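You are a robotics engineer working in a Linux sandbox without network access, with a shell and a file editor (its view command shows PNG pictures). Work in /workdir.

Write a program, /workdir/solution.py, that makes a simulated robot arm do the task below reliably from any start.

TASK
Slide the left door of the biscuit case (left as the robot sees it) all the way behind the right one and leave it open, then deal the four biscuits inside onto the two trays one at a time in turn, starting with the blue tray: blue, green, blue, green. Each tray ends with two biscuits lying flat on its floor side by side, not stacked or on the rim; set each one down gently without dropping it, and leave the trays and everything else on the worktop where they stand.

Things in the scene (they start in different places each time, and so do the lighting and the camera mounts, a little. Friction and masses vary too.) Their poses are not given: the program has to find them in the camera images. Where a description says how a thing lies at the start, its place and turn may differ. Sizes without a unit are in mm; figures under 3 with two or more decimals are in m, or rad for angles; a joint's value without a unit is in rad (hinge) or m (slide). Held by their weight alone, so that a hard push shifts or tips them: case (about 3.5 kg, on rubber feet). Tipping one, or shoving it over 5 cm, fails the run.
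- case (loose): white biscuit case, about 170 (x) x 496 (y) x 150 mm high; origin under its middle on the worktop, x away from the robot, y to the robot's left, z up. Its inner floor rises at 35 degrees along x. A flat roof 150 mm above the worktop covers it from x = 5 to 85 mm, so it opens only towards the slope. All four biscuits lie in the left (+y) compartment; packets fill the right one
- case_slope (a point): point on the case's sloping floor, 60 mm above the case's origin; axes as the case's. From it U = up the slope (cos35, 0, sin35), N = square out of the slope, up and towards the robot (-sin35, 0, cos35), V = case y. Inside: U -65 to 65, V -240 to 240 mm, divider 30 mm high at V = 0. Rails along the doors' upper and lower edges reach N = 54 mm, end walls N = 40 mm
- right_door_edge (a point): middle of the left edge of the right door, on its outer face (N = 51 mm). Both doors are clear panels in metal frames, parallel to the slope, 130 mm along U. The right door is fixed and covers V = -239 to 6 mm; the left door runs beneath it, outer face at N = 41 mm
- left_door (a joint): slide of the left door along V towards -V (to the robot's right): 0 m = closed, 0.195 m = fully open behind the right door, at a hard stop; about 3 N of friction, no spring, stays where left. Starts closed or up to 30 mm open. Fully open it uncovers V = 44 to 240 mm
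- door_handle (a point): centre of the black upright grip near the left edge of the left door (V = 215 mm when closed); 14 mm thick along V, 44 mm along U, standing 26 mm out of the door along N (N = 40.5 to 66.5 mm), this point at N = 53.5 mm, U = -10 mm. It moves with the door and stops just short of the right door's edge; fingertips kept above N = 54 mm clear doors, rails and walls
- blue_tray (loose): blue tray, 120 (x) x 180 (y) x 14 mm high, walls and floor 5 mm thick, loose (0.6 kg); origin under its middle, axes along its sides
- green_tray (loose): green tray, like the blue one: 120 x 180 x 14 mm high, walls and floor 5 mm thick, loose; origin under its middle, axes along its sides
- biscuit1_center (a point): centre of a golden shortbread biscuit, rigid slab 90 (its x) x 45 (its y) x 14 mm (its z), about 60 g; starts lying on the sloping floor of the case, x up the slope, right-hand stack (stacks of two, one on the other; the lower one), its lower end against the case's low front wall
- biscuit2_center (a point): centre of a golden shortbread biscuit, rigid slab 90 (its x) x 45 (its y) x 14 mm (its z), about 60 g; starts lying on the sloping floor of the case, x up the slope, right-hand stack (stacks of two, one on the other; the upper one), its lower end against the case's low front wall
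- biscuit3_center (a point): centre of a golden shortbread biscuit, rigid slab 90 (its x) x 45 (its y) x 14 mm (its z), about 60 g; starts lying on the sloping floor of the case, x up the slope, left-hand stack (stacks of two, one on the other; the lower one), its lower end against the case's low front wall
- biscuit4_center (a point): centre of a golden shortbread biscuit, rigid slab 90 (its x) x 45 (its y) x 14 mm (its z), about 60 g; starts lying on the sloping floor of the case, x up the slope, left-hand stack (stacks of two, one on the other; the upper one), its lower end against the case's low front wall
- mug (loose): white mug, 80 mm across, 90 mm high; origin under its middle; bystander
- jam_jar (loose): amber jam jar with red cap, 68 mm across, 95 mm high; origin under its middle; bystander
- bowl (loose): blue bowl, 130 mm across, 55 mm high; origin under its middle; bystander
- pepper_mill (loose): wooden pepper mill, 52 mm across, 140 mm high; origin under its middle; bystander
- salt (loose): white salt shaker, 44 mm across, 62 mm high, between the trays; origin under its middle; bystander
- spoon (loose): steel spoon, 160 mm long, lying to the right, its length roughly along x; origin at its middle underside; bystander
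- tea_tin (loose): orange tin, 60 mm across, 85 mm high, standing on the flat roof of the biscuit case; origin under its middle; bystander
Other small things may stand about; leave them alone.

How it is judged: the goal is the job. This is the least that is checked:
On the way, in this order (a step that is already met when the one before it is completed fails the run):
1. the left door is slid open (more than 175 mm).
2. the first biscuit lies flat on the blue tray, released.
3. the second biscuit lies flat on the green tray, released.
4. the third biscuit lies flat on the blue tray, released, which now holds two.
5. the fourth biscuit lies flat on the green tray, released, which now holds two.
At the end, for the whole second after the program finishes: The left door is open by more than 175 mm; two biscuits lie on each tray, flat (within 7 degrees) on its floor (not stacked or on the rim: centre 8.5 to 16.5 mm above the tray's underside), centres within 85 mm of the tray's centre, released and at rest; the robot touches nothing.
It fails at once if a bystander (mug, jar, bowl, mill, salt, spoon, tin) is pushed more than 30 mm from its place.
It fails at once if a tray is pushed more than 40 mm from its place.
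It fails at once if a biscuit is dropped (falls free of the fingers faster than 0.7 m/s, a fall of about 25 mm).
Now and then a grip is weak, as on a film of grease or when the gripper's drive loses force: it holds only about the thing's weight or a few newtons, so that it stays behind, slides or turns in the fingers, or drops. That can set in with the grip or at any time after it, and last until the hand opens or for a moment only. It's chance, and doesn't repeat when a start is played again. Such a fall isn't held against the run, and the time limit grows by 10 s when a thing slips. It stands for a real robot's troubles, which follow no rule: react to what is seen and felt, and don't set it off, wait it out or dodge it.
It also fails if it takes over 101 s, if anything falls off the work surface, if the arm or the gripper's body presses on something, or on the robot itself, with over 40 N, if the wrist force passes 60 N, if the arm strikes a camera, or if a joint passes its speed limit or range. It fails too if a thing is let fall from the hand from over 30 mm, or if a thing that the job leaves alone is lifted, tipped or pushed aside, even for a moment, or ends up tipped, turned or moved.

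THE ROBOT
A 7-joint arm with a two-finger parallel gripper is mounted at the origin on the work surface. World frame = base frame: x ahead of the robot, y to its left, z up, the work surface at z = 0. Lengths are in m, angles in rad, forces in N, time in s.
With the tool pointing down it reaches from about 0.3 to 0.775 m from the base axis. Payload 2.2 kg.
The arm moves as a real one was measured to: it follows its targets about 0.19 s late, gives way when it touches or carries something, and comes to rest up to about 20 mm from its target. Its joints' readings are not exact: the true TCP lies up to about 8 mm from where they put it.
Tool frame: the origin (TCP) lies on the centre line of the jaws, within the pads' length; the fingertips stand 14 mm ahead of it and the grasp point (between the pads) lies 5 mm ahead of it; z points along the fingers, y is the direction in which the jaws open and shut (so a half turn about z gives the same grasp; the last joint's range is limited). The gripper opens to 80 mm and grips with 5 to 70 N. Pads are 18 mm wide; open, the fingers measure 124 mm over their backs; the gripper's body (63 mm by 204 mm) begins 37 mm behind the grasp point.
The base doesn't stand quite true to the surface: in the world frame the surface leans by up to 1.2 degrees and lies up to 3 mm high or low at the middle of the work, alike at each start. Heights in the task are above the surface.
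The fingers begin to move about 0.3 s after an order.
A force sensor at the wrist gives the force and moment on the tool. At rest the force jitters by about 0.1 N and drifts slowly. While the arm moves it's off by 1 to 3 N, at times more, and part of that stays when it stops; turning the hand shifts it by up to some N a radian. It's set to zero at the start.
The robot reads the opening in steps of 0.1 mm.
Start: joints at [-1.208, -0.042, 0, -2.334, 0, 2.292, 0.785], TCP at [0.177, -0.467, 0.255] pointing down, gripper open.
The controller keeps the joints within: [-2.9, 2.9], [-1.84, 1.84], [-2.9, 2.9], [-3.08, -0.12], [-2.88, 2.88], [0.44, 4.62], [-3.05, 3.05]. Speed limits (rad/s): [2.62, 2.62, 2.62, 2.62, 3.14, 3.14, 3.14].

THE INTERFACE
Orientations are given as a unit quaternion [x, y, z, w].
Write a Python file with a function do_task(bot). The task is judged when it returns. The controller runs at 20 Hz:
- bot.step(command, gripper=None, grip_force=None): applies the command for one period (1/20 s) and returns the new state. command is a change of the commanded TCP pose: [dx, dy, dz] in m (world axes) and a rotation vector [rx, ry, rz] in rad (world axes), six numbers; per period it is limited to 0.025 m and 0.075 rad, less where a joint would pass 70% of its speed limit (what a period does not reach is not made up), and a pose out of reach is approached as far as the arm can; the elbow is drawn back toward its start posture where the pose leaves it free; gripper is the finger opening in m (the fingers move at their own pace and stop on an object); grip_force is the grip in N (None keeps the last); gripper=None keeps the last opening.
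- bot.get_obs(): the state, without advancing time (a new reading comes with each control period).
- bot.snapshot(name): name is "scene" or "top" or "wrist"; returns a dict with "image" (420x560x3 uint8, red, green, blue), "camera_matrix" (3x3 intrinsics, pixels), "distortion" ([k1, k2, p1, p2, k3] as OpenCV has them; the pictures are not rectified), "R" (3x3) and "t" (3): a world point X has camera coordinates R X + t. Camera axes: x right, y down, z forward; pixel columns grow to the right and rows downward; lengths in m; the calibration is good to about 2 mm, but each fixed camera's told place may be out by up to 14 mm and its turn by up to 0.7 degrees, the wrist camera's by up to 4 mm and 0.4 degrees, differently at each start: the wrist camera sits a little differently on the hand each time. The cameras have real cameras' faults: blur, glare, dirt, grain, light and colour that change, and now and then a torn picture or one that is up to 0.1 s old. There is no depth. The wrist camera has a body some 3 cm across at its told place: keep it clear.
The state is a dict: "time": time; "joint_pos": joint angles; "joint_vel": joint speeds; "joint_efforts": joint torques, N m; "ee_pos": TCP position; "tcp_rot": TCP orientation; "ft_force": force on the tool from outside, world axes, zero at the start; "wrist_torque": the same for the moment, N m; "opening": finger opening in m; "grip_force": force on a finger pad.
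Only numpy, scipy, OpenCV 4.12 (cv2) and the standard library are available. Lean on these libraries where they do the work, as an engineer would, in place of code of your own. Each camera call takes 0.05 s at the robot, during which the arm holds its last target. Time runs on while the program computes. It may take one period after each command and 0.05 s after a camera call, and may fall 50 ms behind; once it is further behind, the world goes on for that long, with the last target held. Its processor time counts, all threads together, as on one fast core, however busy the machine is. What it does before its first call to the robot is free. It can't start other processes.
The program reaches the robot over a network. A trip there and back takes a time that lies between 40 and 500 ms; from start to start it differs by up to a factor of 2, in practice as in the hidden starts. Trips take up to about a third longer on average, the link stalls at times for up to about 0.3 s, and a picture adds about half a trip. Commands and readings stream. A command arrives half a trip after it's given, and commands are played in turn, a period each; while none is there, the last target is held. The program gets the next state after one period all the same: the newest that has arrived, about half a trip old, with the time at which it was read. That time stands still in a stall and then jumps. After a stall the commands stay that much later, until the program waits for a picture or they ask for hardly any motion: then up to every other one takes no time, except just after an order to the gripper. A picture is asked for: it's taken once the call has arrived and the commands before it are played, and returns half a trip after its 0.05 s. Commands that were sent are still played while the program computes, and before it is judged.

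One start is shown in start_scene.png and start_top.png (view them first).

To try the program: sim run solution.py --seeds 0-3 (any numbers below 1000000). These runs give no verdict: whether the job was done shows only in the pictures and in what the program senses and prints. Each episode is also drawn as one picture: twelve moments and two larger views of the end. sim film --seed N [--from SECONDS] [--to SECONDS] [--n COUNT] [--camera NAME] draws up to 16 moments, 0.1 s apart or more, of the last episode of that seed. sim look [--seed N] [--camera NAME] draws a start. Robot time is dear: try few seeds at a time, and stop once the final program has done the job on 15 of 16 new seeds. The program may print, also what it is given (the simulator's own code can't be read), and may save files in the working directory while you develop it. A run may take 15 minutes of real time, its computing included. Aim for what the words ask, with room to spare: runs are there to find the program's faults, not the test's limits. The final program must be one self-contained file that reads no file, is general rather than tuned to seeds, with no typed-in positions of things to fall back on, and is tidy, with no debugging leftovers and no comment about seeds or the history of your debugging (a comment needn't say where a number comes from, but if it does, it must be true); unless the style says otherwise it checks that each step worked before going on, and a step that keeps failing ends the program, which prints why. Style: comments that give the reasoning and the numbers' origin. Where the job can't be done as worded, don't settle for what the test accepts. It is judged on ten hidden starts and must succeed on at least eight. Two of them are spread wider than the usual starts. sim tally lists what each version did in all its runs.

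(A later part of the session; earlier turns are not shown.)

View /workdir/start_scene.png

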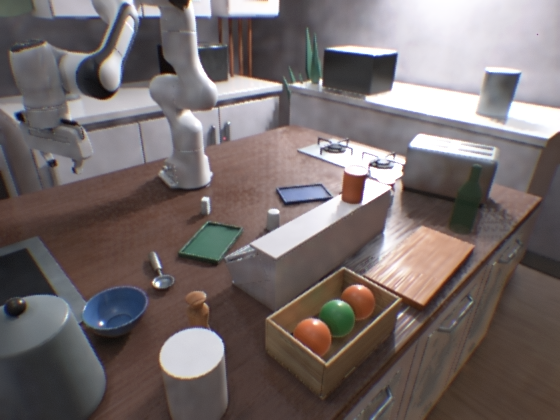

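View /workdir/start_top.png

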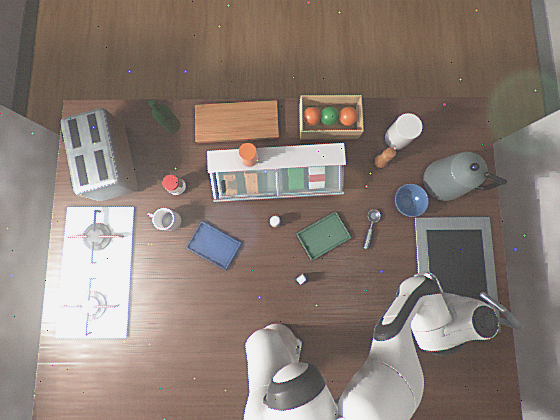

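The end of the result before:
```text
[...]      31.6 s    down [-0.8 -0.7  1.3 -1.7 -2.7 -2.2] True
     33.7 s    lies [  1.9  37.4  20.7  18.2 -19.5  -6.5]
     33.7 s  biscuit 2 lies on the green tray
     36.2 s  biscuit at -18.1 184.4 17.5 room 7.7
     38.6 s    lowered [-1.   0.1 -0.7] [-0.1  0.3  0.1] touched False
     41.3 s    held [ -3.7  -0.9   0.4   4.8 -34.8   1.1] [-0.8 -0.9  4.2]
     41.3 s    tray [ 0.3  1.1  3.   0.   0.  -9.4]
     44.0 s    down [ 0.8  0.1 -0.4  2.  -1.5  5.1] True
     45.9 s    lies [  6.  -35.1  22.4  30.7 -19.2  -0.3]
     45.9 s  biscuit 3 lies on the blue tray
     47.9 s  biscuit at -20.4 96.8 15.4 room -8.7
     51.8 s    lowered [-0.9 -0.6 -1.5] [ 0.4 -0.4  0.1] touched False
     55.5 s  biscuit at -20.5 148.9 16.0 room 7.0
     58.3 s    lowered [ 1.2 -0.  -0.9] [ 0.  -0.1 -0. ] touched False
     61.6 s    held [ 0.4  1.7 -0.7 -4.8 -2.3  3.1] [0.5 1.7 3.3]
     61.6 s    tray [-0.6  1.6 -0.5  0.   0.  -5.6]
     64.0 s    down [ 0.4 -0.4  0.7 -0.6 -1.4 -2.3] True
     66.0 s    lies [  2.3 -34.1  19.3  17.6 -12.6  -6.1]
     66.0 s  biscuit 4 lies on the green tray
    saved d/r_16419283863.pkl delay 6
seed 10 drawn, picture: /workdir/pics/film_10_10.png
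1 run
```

View /workdir/m.png

View /workdir/m2.png

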